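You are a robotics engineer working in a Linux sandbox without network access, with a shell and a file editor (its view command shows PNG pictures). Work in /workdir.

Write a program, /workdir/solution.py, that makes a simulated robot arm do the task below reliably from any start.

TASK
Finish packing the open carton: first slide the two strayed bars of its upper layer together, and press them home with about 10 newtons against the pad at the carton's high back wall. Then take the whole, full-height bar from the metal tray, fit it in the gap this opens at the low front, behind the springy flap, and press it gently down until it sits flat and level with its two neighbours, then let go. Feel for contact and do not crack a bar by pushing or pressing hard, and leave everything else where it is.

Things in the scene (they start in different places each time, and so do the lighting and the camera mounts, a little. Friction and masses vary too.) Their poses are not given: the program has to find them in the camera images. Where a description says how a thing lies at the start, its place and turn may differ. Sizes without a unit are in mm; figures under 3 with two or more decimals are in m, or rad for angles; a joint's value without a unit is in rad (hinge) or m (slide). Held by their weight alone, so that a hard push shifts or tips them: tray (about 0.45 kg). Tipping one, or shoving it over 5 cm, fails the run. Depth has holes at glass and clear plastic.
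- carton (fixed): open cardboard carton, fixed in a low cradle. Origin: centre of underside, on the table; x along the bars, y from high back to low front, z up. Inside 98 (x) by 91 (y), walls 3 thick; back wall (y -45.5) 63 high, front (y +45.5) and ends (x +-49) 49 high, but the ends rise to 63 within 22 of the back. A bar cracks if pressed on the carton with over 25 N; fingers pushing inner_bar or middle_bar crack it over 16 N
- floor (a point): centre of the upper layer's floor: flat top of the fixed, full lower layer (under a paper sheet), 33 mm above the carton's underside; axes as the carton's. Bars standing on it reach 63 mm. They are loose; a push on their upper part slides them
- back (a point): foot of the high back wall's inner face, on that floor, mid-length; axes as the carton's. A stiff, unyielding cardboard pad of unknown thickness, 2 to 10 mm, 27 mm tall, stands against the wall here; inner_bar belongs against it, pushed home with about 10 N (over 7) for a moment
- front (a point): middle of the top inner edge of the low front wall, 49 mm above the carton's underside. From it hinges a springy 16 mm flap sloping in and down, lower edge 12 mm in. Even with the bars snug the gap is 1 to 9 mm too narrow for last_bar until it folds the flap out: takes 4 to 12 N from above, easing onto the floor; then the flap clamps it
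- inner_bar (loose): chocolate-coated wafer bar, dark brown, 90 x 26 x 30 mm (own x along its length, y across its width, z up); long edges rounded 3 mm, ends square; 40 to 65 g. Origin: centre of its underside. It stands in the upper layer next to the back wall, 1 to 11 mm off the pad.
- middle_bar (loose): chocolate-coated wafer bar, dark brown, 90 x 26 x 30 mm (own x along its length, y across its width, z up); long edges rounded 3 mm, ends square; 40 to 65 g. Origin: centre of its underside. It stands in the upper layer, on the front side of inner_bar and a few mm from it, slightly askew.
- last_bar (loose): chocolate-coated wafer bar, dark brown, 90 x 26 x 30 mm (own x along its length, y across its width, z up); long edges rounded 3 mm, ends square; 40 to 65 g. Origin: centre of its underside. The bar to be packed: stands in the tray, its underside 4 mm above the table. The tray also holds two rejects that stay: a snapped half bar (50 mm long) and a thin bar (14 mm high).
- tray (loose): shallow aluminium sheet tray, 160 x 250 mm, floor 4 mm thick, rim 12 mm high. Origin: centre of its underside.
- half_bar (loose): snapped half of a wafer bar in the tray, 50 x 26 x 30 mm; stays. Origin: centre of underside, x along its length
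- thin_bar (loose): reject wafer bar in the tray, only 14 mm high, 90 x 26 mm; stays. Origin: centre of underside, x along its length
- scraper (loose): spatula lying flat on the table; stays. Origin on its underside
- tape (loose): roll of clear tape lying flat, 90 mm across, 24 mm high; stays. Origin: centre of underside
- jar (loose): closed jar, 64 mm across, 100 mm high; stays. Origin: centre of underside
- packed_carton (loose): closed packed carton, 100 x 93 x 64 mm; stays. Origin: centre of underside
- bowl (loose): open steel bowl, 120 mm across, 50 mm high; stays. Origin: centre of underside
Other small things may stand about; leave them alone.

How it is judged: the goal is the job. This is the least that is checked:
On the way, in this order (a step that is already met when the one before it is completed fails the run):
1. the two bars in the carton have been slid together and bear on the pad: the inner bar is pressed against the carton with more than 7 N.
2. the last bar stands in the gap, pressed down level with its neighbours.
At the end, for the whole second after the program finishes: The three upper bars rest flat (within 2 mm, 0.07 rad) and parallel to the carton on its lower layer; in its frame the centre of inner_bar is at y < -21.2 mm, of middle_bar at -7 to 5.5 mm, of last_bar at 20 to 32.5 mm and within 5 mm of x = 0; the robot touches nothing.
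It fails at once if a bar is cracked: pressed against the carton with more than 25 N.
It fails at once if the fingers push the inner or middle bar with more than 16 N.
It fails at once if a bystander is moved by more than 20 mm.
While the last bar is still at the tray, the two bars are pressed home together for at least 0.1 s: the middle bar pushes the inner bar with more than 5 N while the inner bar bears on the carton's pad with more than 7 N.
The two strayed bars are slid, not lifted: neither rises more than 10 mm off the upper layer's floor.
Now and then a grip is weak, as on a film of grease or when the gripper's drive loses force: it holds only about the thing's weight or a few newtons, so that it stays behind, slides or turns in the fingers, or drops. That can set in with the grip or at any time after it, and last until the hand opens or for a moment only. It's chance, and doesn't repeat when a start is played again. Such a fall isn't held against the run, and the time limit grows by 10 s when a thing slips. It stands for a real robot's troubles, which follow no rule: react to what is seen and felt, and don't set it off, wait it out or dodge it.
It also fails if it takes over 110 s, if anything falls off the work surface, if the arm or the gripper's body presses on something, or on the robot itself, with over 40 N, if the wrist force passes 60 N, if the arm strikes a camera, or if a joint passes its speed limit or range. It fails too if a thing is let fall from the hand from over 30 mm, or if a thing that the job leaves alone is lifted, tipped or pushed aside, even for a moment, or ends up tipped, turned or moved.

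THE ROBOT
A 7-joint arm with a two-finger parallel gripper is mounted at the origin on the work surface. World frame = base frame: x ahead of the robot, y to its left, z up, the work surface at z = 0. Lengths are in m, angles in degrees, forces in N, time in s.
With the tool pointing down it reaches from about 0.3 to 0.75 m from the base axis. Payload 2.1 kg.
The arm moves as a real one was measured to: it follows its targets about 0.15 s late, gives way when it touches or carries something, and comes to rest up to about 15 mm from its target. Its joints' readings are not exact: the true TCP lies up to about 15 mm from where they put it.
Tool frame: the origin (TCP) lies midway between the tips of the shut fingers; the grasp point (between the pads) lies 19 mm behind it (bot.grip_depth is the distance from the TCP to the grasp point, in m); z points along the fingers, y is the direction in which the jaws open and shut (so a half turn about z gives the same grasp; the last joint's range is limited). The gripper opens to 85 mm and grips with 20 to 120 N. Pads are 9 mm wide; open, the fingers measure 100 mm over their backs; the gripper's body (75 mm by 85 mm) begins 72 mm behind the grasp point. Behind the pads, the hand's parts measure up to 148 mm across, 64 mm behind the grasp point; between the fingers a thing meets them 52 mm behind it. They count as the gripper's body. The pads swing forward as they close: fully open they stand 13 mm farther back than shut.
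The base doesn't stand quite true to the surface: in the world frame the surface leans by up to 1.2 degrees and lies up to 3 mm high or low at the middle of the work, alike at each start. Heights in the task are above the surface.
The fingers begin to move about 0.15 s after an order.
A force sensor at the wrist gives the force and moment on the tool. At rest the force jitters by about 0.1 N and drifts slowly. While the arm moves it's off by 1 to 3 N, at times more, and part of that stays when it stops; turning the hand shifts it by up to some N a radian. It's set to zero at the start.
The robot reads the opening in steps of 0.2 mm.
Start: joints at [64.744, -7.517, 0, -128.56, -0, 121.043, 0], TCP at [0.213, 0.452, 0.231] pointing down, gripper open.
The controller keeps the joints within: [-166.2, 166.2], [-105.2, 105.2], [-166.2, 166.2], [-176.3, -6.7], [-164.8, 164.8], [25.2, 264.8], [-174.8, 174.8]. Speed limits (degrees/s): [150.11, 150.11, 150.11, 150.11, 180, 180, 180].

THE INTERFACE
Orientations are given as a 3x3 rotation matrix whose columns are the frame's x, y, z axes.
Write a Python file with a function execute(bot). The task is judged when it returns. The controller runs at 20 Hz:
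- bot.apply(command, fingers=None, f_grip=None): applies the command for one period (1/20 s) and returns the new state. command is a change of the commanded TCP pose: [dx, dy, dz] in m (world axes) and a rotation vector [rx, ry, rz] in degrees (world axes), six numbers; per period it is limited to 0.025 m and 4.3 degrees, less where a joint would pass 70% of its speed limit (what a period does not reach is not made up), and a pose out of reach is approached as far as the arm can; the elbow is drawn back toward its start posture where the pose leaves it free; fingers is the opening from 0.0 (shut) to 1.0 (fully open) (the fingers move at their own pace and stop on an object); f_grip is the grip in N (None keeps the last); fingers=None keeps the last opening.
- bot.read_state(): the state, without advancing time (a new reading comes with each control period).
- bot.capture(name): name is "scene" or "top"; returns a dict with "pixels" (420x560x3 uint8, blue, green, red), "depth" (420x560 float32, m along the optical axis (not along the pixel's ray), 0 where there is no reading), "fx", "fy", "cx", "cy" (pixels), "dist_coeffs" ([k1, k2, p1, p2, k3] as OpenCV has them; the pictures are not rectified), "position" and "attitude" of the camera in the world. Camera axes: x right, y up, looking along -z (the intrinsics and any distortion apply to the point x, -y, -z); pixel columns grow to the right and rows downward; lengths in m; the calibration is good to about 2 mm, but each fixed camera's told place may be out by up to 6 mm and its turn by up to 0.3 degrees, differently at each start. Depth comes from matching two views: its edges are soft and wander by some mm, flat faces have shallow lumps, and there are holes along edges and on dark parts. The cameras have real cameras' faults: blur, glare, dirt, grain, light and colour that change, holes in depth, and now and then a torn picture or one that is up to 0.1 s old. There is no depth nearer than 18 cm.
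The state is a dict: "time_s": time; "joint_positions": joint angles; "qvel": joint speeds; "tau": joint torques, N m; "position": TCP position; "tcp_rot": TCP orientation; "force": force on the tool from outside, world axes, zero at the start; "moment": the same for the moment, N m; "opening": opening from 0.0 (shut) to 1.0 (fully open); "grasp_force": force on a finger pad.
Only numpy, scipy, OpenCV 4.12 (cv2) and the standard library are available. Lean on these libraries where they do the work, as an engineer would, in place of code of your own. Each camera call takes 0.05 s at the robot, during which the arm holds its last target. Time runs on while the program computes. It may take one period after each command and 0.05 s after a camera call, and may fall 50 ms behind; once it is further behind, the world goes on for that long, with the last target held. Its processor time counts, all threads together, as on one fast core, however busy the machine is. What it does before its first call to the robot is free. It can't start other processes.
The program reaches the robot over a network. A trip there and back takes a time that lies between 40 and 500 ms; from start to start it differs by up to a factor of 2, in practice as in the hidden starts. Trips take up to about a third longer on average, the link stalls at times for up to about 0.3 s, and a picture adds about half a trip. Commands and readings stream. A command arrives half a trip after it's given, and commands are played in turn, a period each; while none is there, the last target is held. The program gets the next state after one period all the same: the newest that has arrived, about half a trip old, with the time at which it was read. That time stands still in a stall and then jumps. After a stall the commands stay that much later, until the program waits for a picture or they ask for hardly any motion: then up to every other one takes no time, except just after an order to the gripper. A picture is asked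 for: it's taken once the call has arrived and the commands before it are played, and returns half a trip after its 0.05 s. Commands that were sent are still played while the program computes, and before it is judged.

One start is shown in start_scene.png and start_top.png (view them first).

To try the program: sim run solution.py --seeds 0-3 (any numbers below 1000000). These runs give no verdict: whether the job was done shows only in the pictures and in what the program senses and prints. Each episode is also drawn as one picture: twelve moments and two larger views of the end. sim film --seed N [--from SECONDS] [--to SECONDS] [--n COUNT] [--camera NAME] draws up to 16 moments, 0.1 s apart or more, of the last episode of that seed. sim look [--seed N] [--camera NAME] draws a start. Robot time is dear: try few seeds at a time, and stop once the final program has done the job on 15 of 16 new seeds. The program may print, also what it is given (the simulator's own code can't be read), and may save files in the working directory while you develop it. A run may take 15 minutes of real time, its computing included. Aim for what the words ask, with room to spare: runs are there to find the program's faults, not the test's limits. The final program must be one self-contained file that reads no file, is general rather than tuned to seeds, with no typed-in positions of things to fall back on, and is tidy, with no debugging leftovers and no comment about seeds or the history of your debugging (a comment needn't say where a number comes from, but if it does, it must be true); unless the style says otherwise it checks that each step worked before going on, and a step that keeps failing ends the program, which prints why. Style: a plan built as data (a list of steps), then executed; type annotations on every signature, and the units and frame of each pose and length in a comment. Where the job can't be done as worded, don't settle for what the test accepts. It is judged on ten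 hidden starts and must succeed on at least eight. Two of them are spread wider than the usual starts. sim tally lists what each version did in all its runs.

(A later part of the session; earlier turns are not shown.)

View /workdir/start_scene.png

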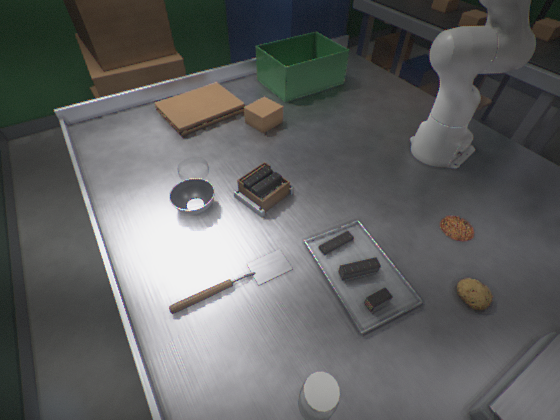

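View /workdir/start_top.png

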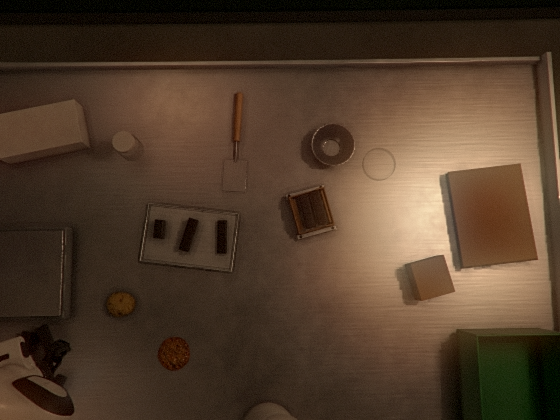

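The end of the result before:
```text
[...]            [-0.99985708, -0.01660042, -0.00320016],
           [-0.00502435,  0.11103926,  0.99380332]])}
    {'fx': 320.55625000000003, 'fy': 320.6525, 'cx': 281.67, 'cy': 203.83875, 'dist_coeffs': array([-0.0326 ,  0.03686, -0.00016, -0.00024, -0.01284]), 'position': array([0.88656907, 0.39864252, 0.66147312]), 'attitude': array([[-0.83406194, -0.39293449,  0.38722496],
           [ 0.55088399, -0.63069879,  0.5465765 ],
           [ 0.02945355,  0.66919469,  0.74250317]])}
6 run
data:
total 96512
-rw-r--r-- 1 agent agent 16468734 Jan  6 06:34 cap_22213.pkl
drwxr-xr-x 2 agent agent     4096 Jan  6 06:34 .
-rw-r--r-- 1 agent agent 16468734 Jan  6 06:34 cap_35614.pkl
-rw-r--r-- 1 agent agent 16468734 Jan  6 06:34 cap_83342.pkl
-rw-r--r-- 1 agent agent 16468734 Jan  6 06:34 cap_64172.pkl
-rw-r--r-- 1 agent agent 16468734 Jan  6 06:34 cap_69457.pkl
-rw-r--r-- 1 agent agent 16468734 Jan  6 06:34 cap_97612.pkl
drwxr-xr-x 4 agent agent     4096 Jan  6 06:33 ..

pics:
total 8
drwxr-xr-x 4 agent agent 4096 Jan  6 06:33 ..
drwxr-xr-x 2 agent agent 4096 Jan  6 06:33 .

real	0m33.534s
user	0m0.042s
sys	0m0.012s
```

```bash
cd /workdir; i=0; for f in $(ls -tr data/cap_*); do mv $f data/s$i.pkl; i=$((i+1)); done; ls data pics; python3 -c "import matplotlib; print(1)"
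cat > viz.py <<'E'
import numpy as np, cv2, pickle
def cloud(c,depth=None):
    d=c['depth'] if depth is None else depth
    K=np.array([[c['fx'],0,c['cx']],[0,c['fy'],c['cy']],[0,0,1]])
    v,u=np.mgrid[:420,:560]
    n=cv2.undistortPoints(np.stack([u,v],-1).reshape(-1,1,2).astype(np.float64),K,c['dist_coeffs']).reshape(420,560,2)
    p=np.stack([n[...,0]*d,-n[...,1]*d,-d],-1)@c['attitude'].T+c['position']
    p[d<=0]=np.nan
    return p
def proj(c,P):
    q=(np.asarray(P,float).reshape(-1,3)-c['position'])@c['attitude']*[1,-1,-1]
    K=np.array([[c['fx'],0,c['cx']],[0,c['fy'],c['cy']],[0,0,1]])
    return cv2.projectPoints(q,np.zeros(3),np.zeros(3),K,c['dist_coeffs'])[0].reshape(-1,2)
def cmap(z,lo,hi):
    im=cv2.applyColorMap(np.clip((np.nan_to_num(z)-lo)/(hi-lo)*255,0,255).astype(np.uint8),cv2.COLORMAP_TURBO); im[np.isnan(z)]=0; return im
if __name__=='__main__':
    rows=[]
    for s in range(6):
        d=pickle.load(open(f'data/s{s}.pkl','rb'))
        r=[]
        for n in('top','scene'):
            c=d[n][0]; r+=[c['pixels'],cmap(cloud(c)[...,2],-.02,.08)]
        rows.append(np.hstack(r))
    cv2.imwrite('a.png',np.vstack(rows[:3]));cv2.imwrite('b.png',np.vstack(rows[3:]))
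E
python3 viz.py
```

View /workdir/a.png

View /workdir/b.png

```text
data:
s0.pkl
s1.pkl
s2.pkl
s3.pkl
s4.pkl
s5.pkl

pics:
Traceback (most recent call last):
  File "<string>", line 1, in <module>
    import matplotlib; print(1)
    ^^^^^^^^^^^^^^^^^
ModuleNotFoundError: No module named 'matplotlib'
```

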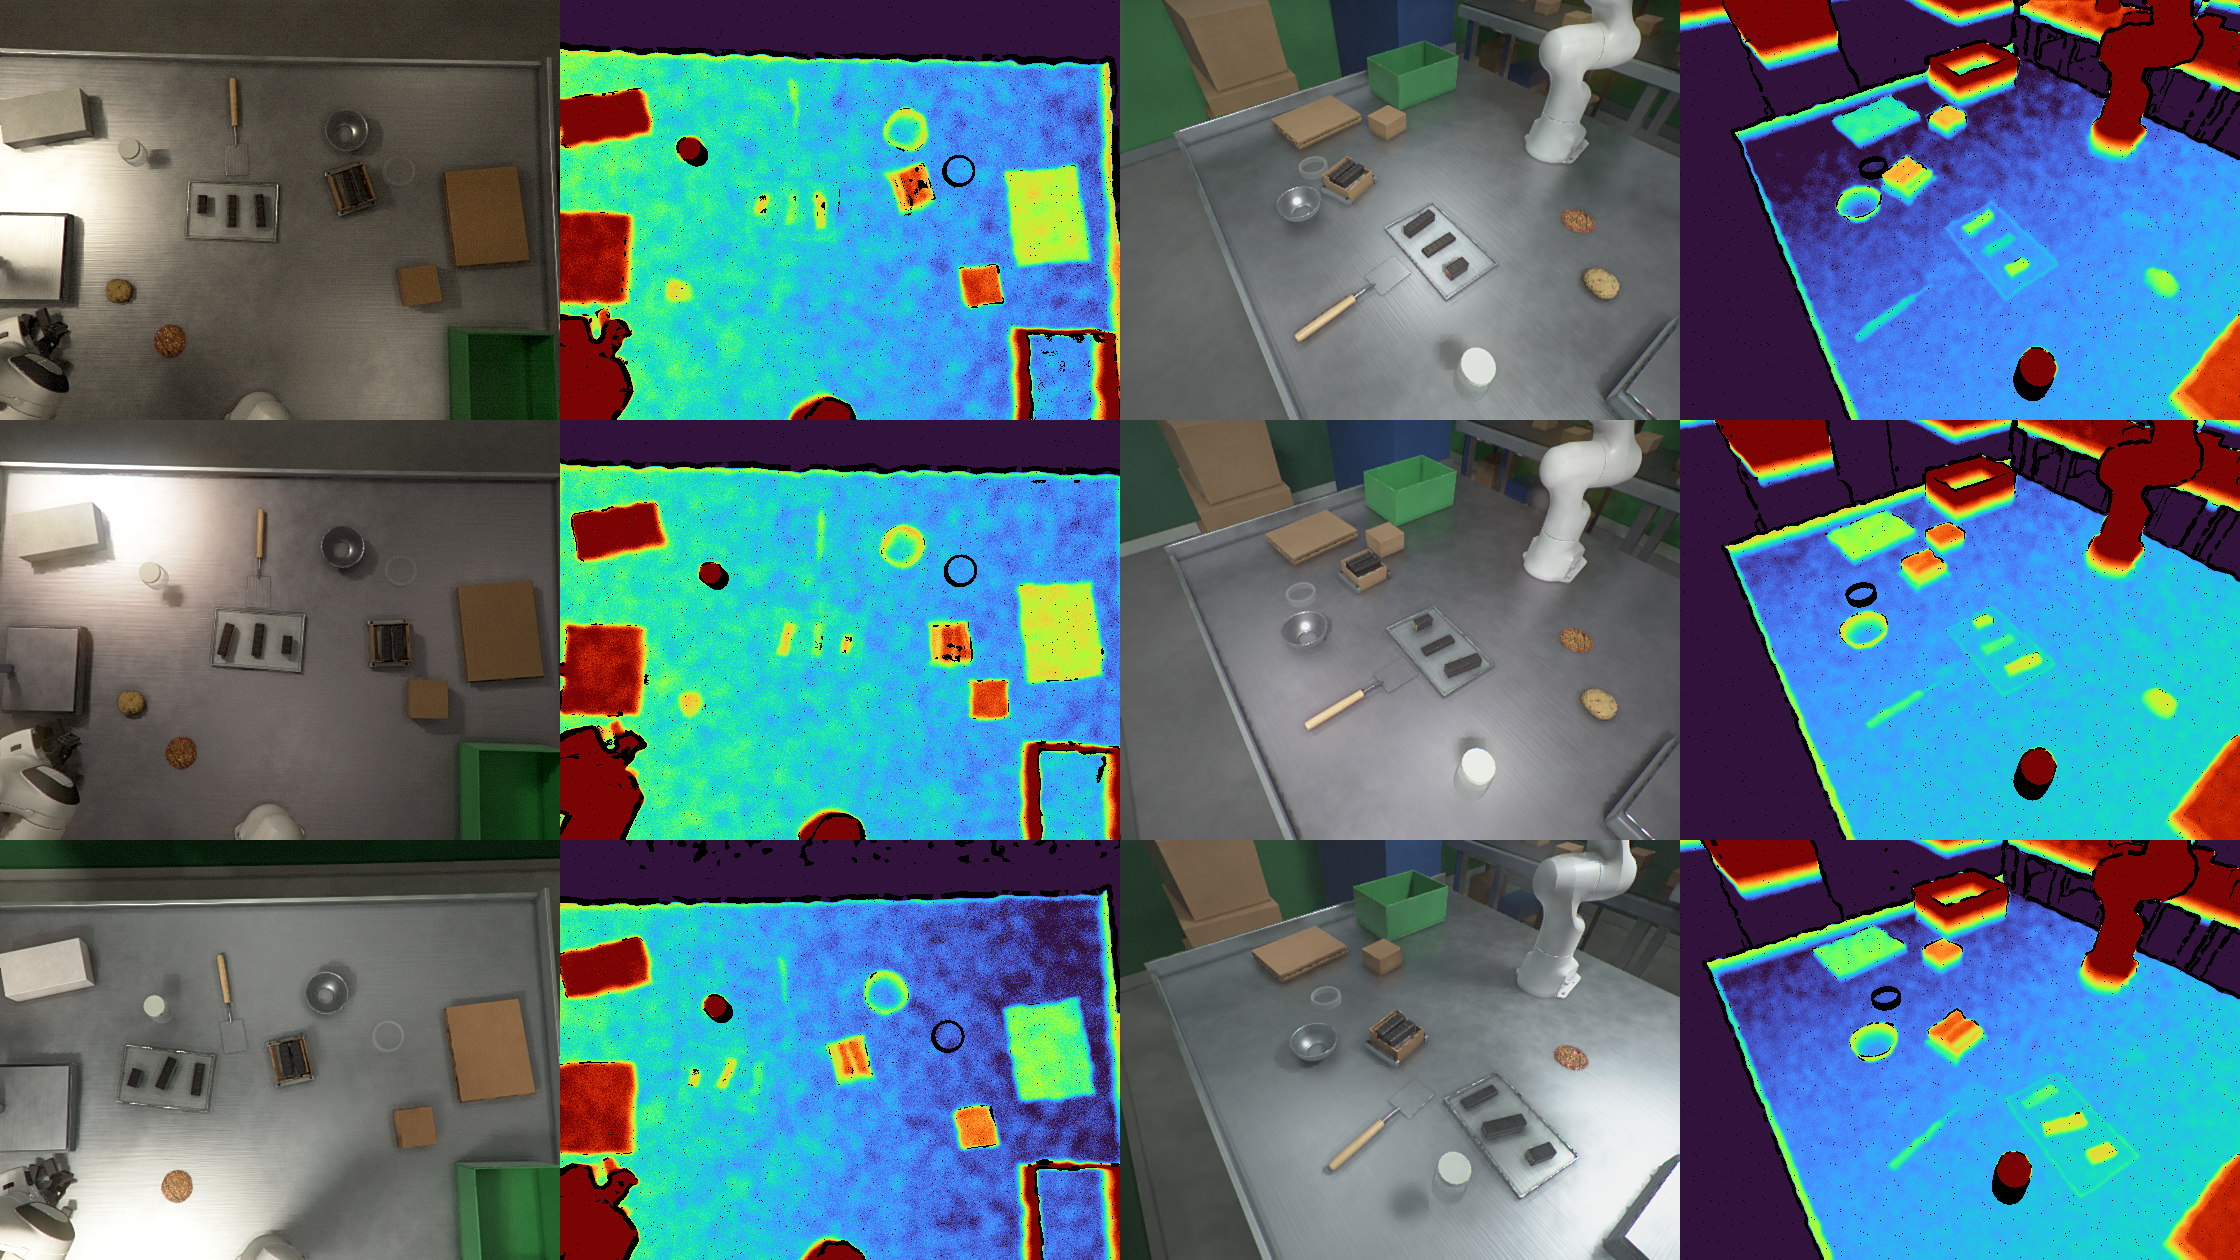

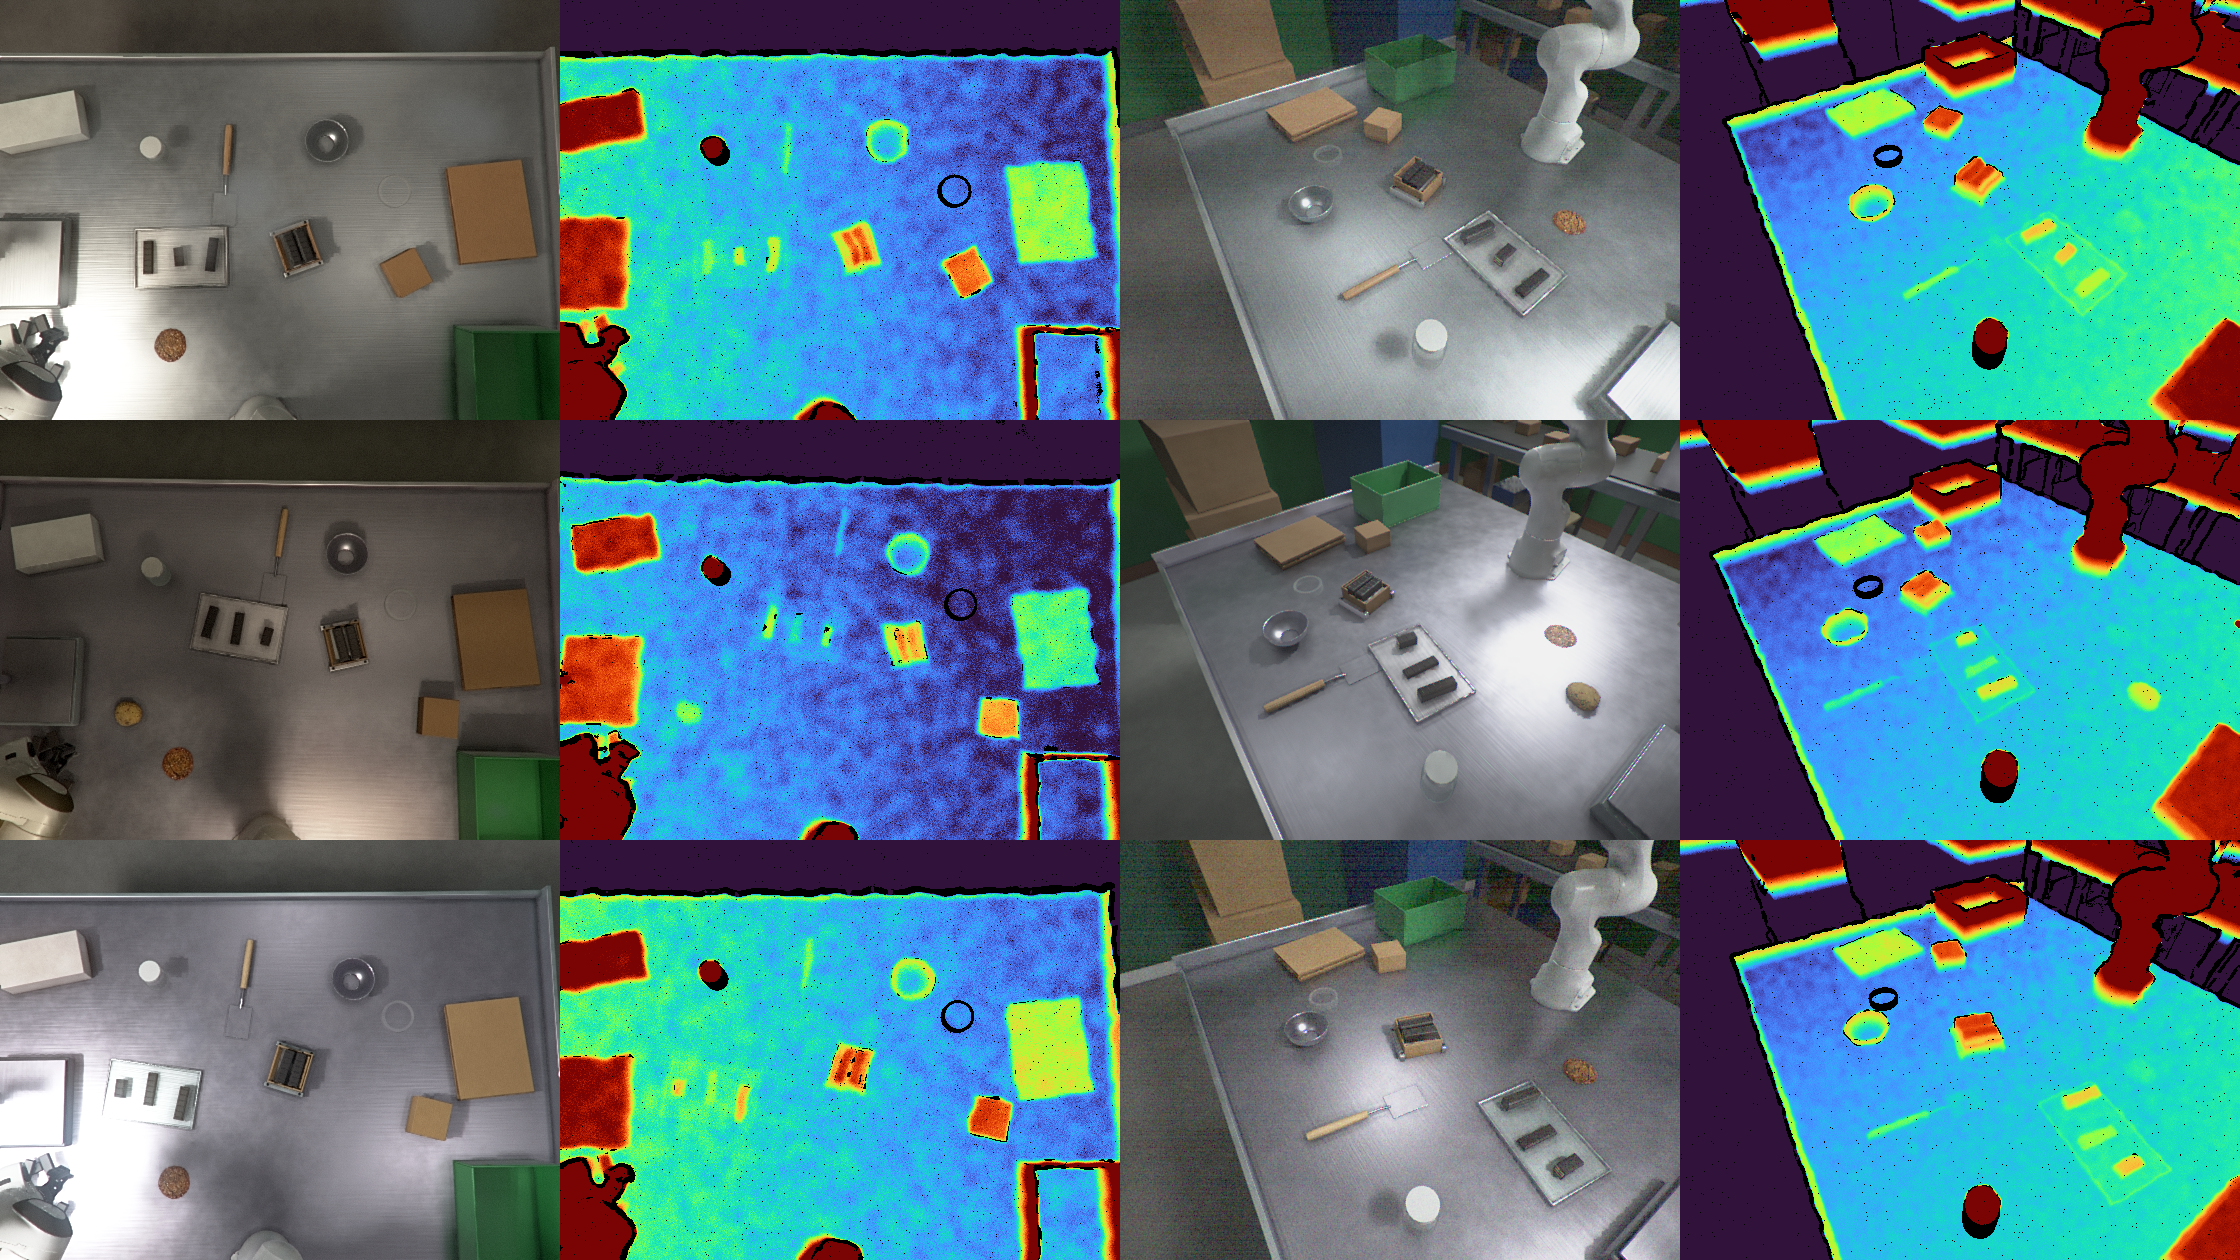

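```bash
cd /workdir; cat > v2.py <<'E'
from viz import *
C=[(350,188),(390,223),(290,220),(298,248),(344,224),(292,228)]
rows=[]
for s in range(6):
    d=pickle.load(open(f'data/s{s}.pkl','rb'))
    u,v=C[s]; P=np.nanmedian(cloud(d['top'][0])[v-5:v+5,u-5:u+5].reshape(-1,3),0); print(P)
    r=[]
    for n in('top','scene'):
        c=d[n][0]; u,v=proj(c,P-[0,0,.02])[0].astype(int)
        im=np.mean([k['pixels'] for k in d[n]],0)
        dd=np.array([k['depth'] for k in d[n]]); dd[dd==0]=np.nan
        z=cloud(c,np.nan_to_num(np.nanmedian(dd,0)))[...,2]
        im=im[v-36:v+36,u-36:u+36]; im=(im/im.max())**.7*255
        r+=[cv2.resize(im.astype(np.uint8),None,fx=7,fy=7,interpolation=cv2.INTER_CUBIC),cv2.resize(cmap(z,-.01,.075)[v-36:v+36,u-36:u+36],None,fx=7,fy=7,interpolation=0)]
    rows.append(np.hstack(r))
cv2.imwrite('a.png',np.vstack(rows[:3]));cv2.imwrite('b.png',np.vstack(rows[3:]))
E
python3 v2.py 2>/dev/null
```

View /workdir/a.png

View /workdir/b.png

```text
[ 0.62657883 -0.23145339  0.0668349 ]
[ 0.51530358 -0.31325111  0.06574182]
[ 0.52921524 -0.05668406  0.05332207]
[ 0.45887572 -0.0939094   0.05597288]
[ 0.52487294 -0.19901022  0.05146087]
[ 0.50127272 -0.07486678  0.05948684]
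```

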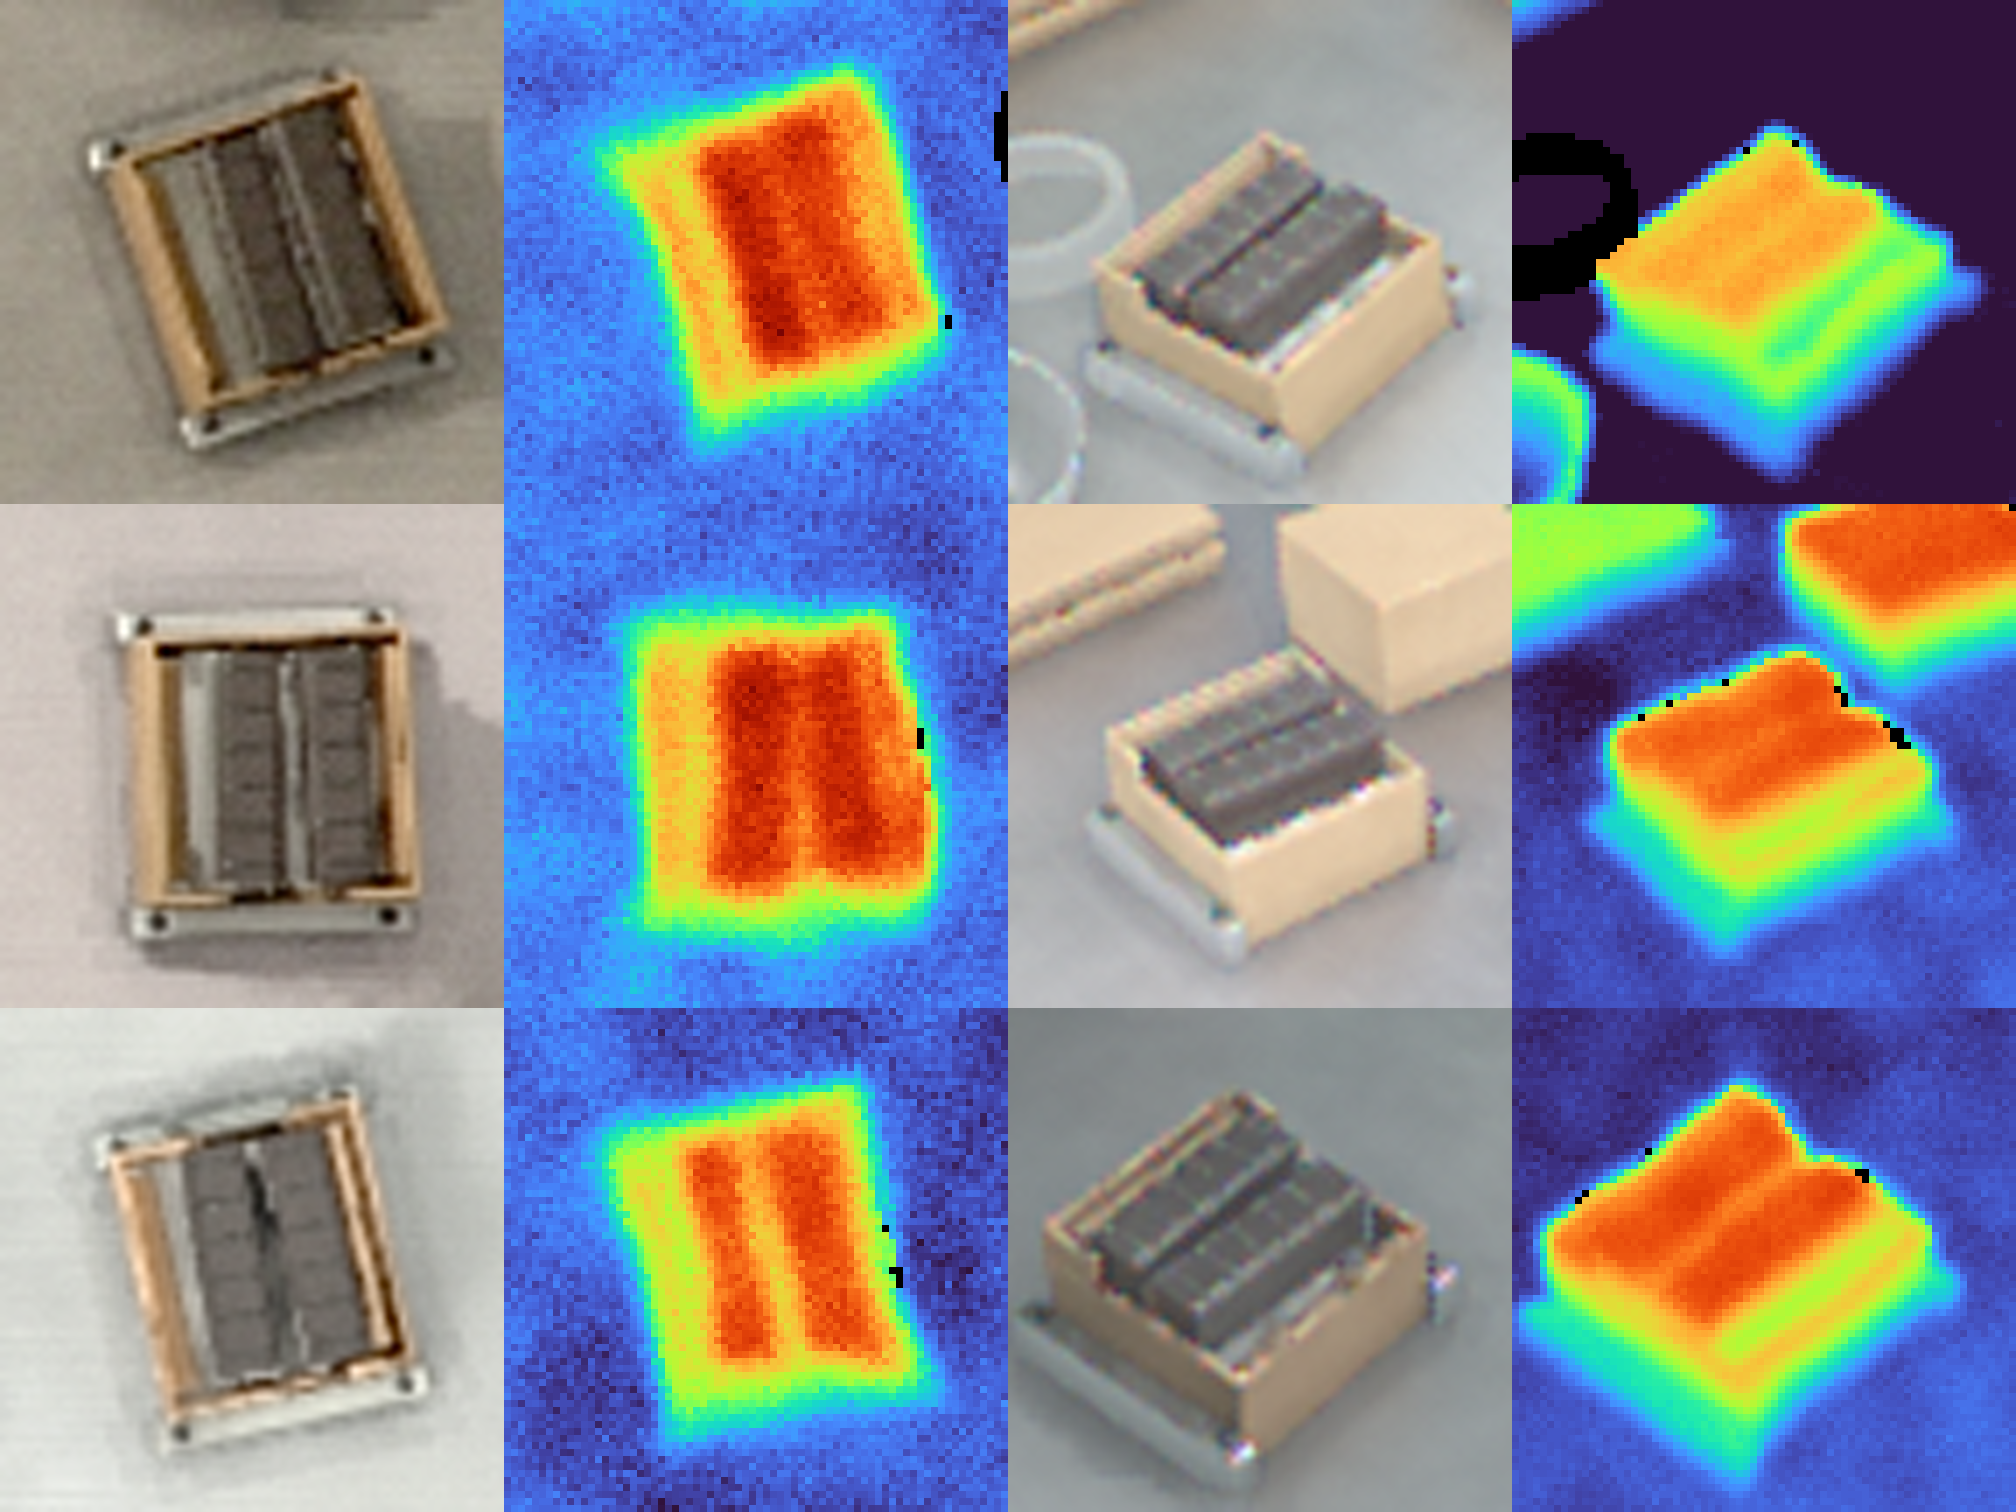

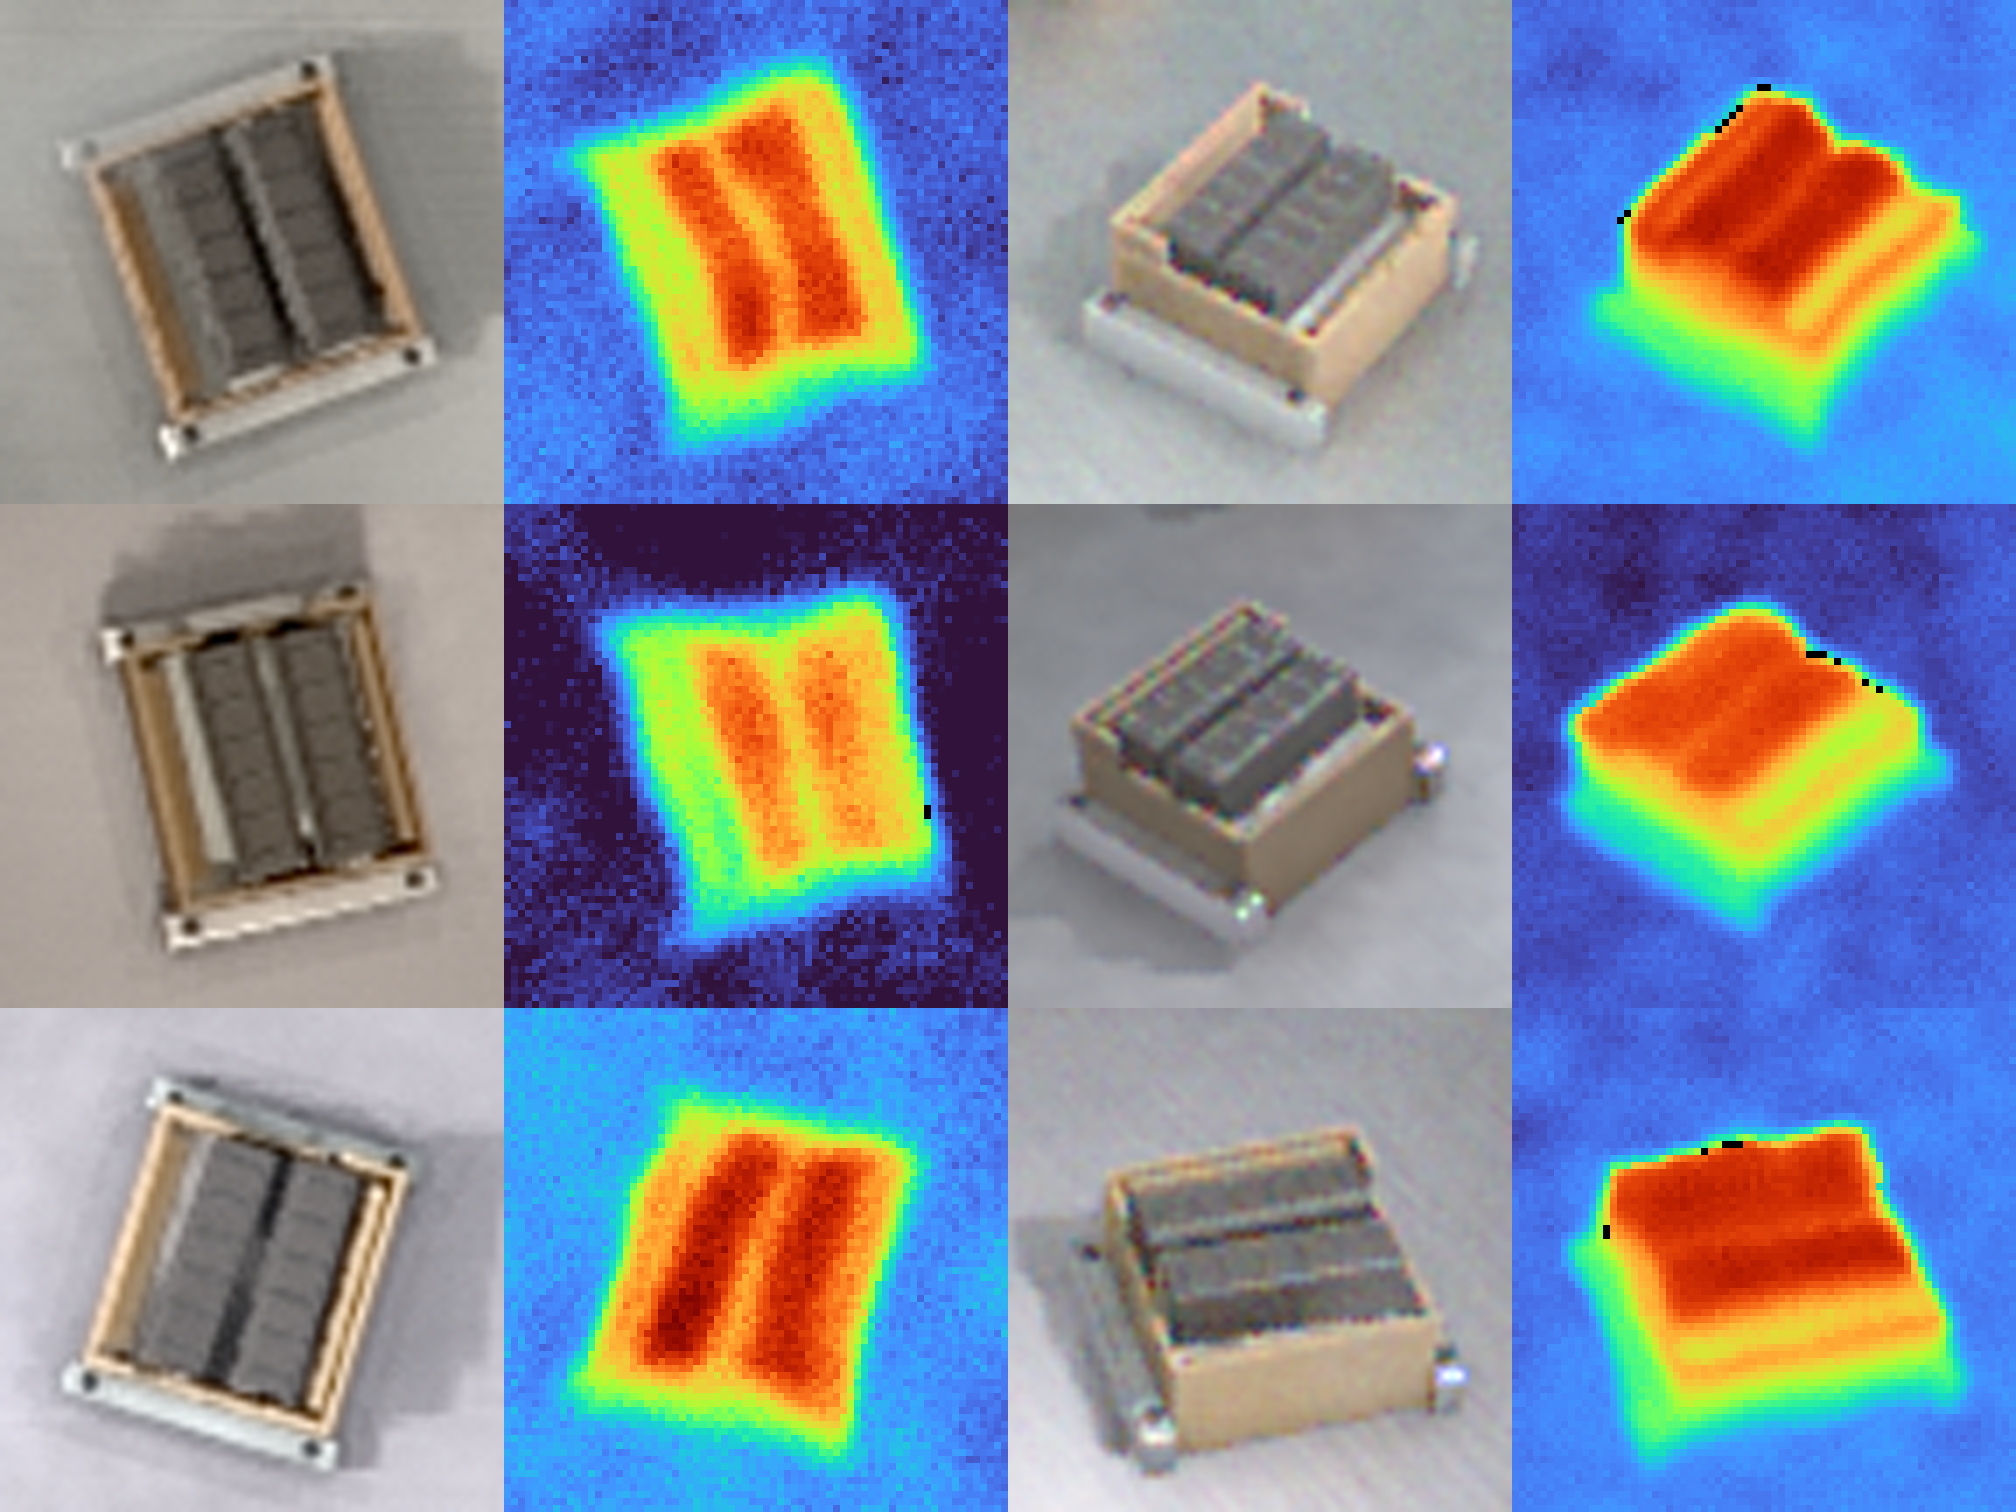

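```bash
cd /workdir; cat > p1.py <<'E'
from viz import *
import warnings; warnings.simplefilter('ignore')
def plane(P):
    Q=P[::4,::4].reshape(-1,3); Q=Q[np.isfinite(Q[:,0])]
    r=np.hypot(Q[:,0],Q[:,1]); Q=Q[(r>.25)&(r<.8)&(Q[:,0]>.15)&(abs(Q[:,2])<.04)]
    A=np.c_[Q[:,:2],np.ones(len(Q))]; k=np.ones(len(Q),bool)
    for t in(.015,.008,.005,.005):
        c=np.linalg.lstsq(A[k],Q[k,2],rcond=None)[0]; k=abs(A@c-Q[:,2])<t
    return c
rows=[]
for s in range(6):
    d=pickle.load(open(f'data/s{s}.pkl','rb')); r=[]
    for n in('top','scene'):
        dd=np.array([k['depth'] for k in d[n][:2]]); dd[dd==0]=np.nan
        c=d[n][0];P=cloud(c,np.nan_to_num(np.nanmedian(dd,0)))
        pl=plane(P); print(s,n,np.degrees(pl[:2]).round(2),round(1000*(pl@[.5,0,1]),1), [round(float(k['pixels'].mean()),1) for k in d[n]])
        h=P[...,2]-P[...,:2]@pl[:2]-pl[2]
        im=np.mean([k['pixels'] for k in d[n][:2]],0)+8
        L=np.log(im); ch=L[...,2]-L[...,0]
        r+=[cmap(h,-.005,.07),cmap(ch,-.2,1.)]
    rows.append(np.hstack(r))
cv2.imwrite('a.png',np.vstack([rows[0],rows[3],rows[4]]))
E
python3 p1.py
```

View /workdir/a.png

```text
0 top [0.12 1.05] 7.4 [85.2, 85.1, 96.2, 109.1, 90.6]
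0 scene [-0.13  1.33] -7.1 [105.3, 106.3, 106.3, 106.4, 107.1]
1 top [-0.26  0.89] 8.3 [94.8, 94.9, 94.9, 118.4, 94.9]
1 scene [-0.05  0.93] 2.2 [108.0, 108.5, 108.3, 108.5, 108.5]
2 top [-0.27  1.36] 0.6 [108.8, 108.8, 108.8, 108.8, 110.6]
2 scene [-0.08  1.25] -0.7 [116.4, 115.3, 112.3, 115.0, 114.1]
3 top [-0.25  1.14] 1.6 [106.5, 98.2, 98.2, 98.2, 123.9]
3 scene [-0.44  1.26] 7.2 [114.1, 114.1, 114.4, 114.7, 114.6]
4 top [-0.31  1.03] -6.6 [69.3, 84.7, 84.8, 91.7, 84.8]
4 scene [-0.23  1.09] 2.3 [112.1, 111.4, 112.6, 112.5, 113.3]
5 top [-0.18  1.14] 7.8 [129.0, 118.1, 118.1, 126.0, 118.1]
5 scene [-0.34  1.01] 4.9 [105.6, 106.0, 108.8, 105.1, 104.6]
```

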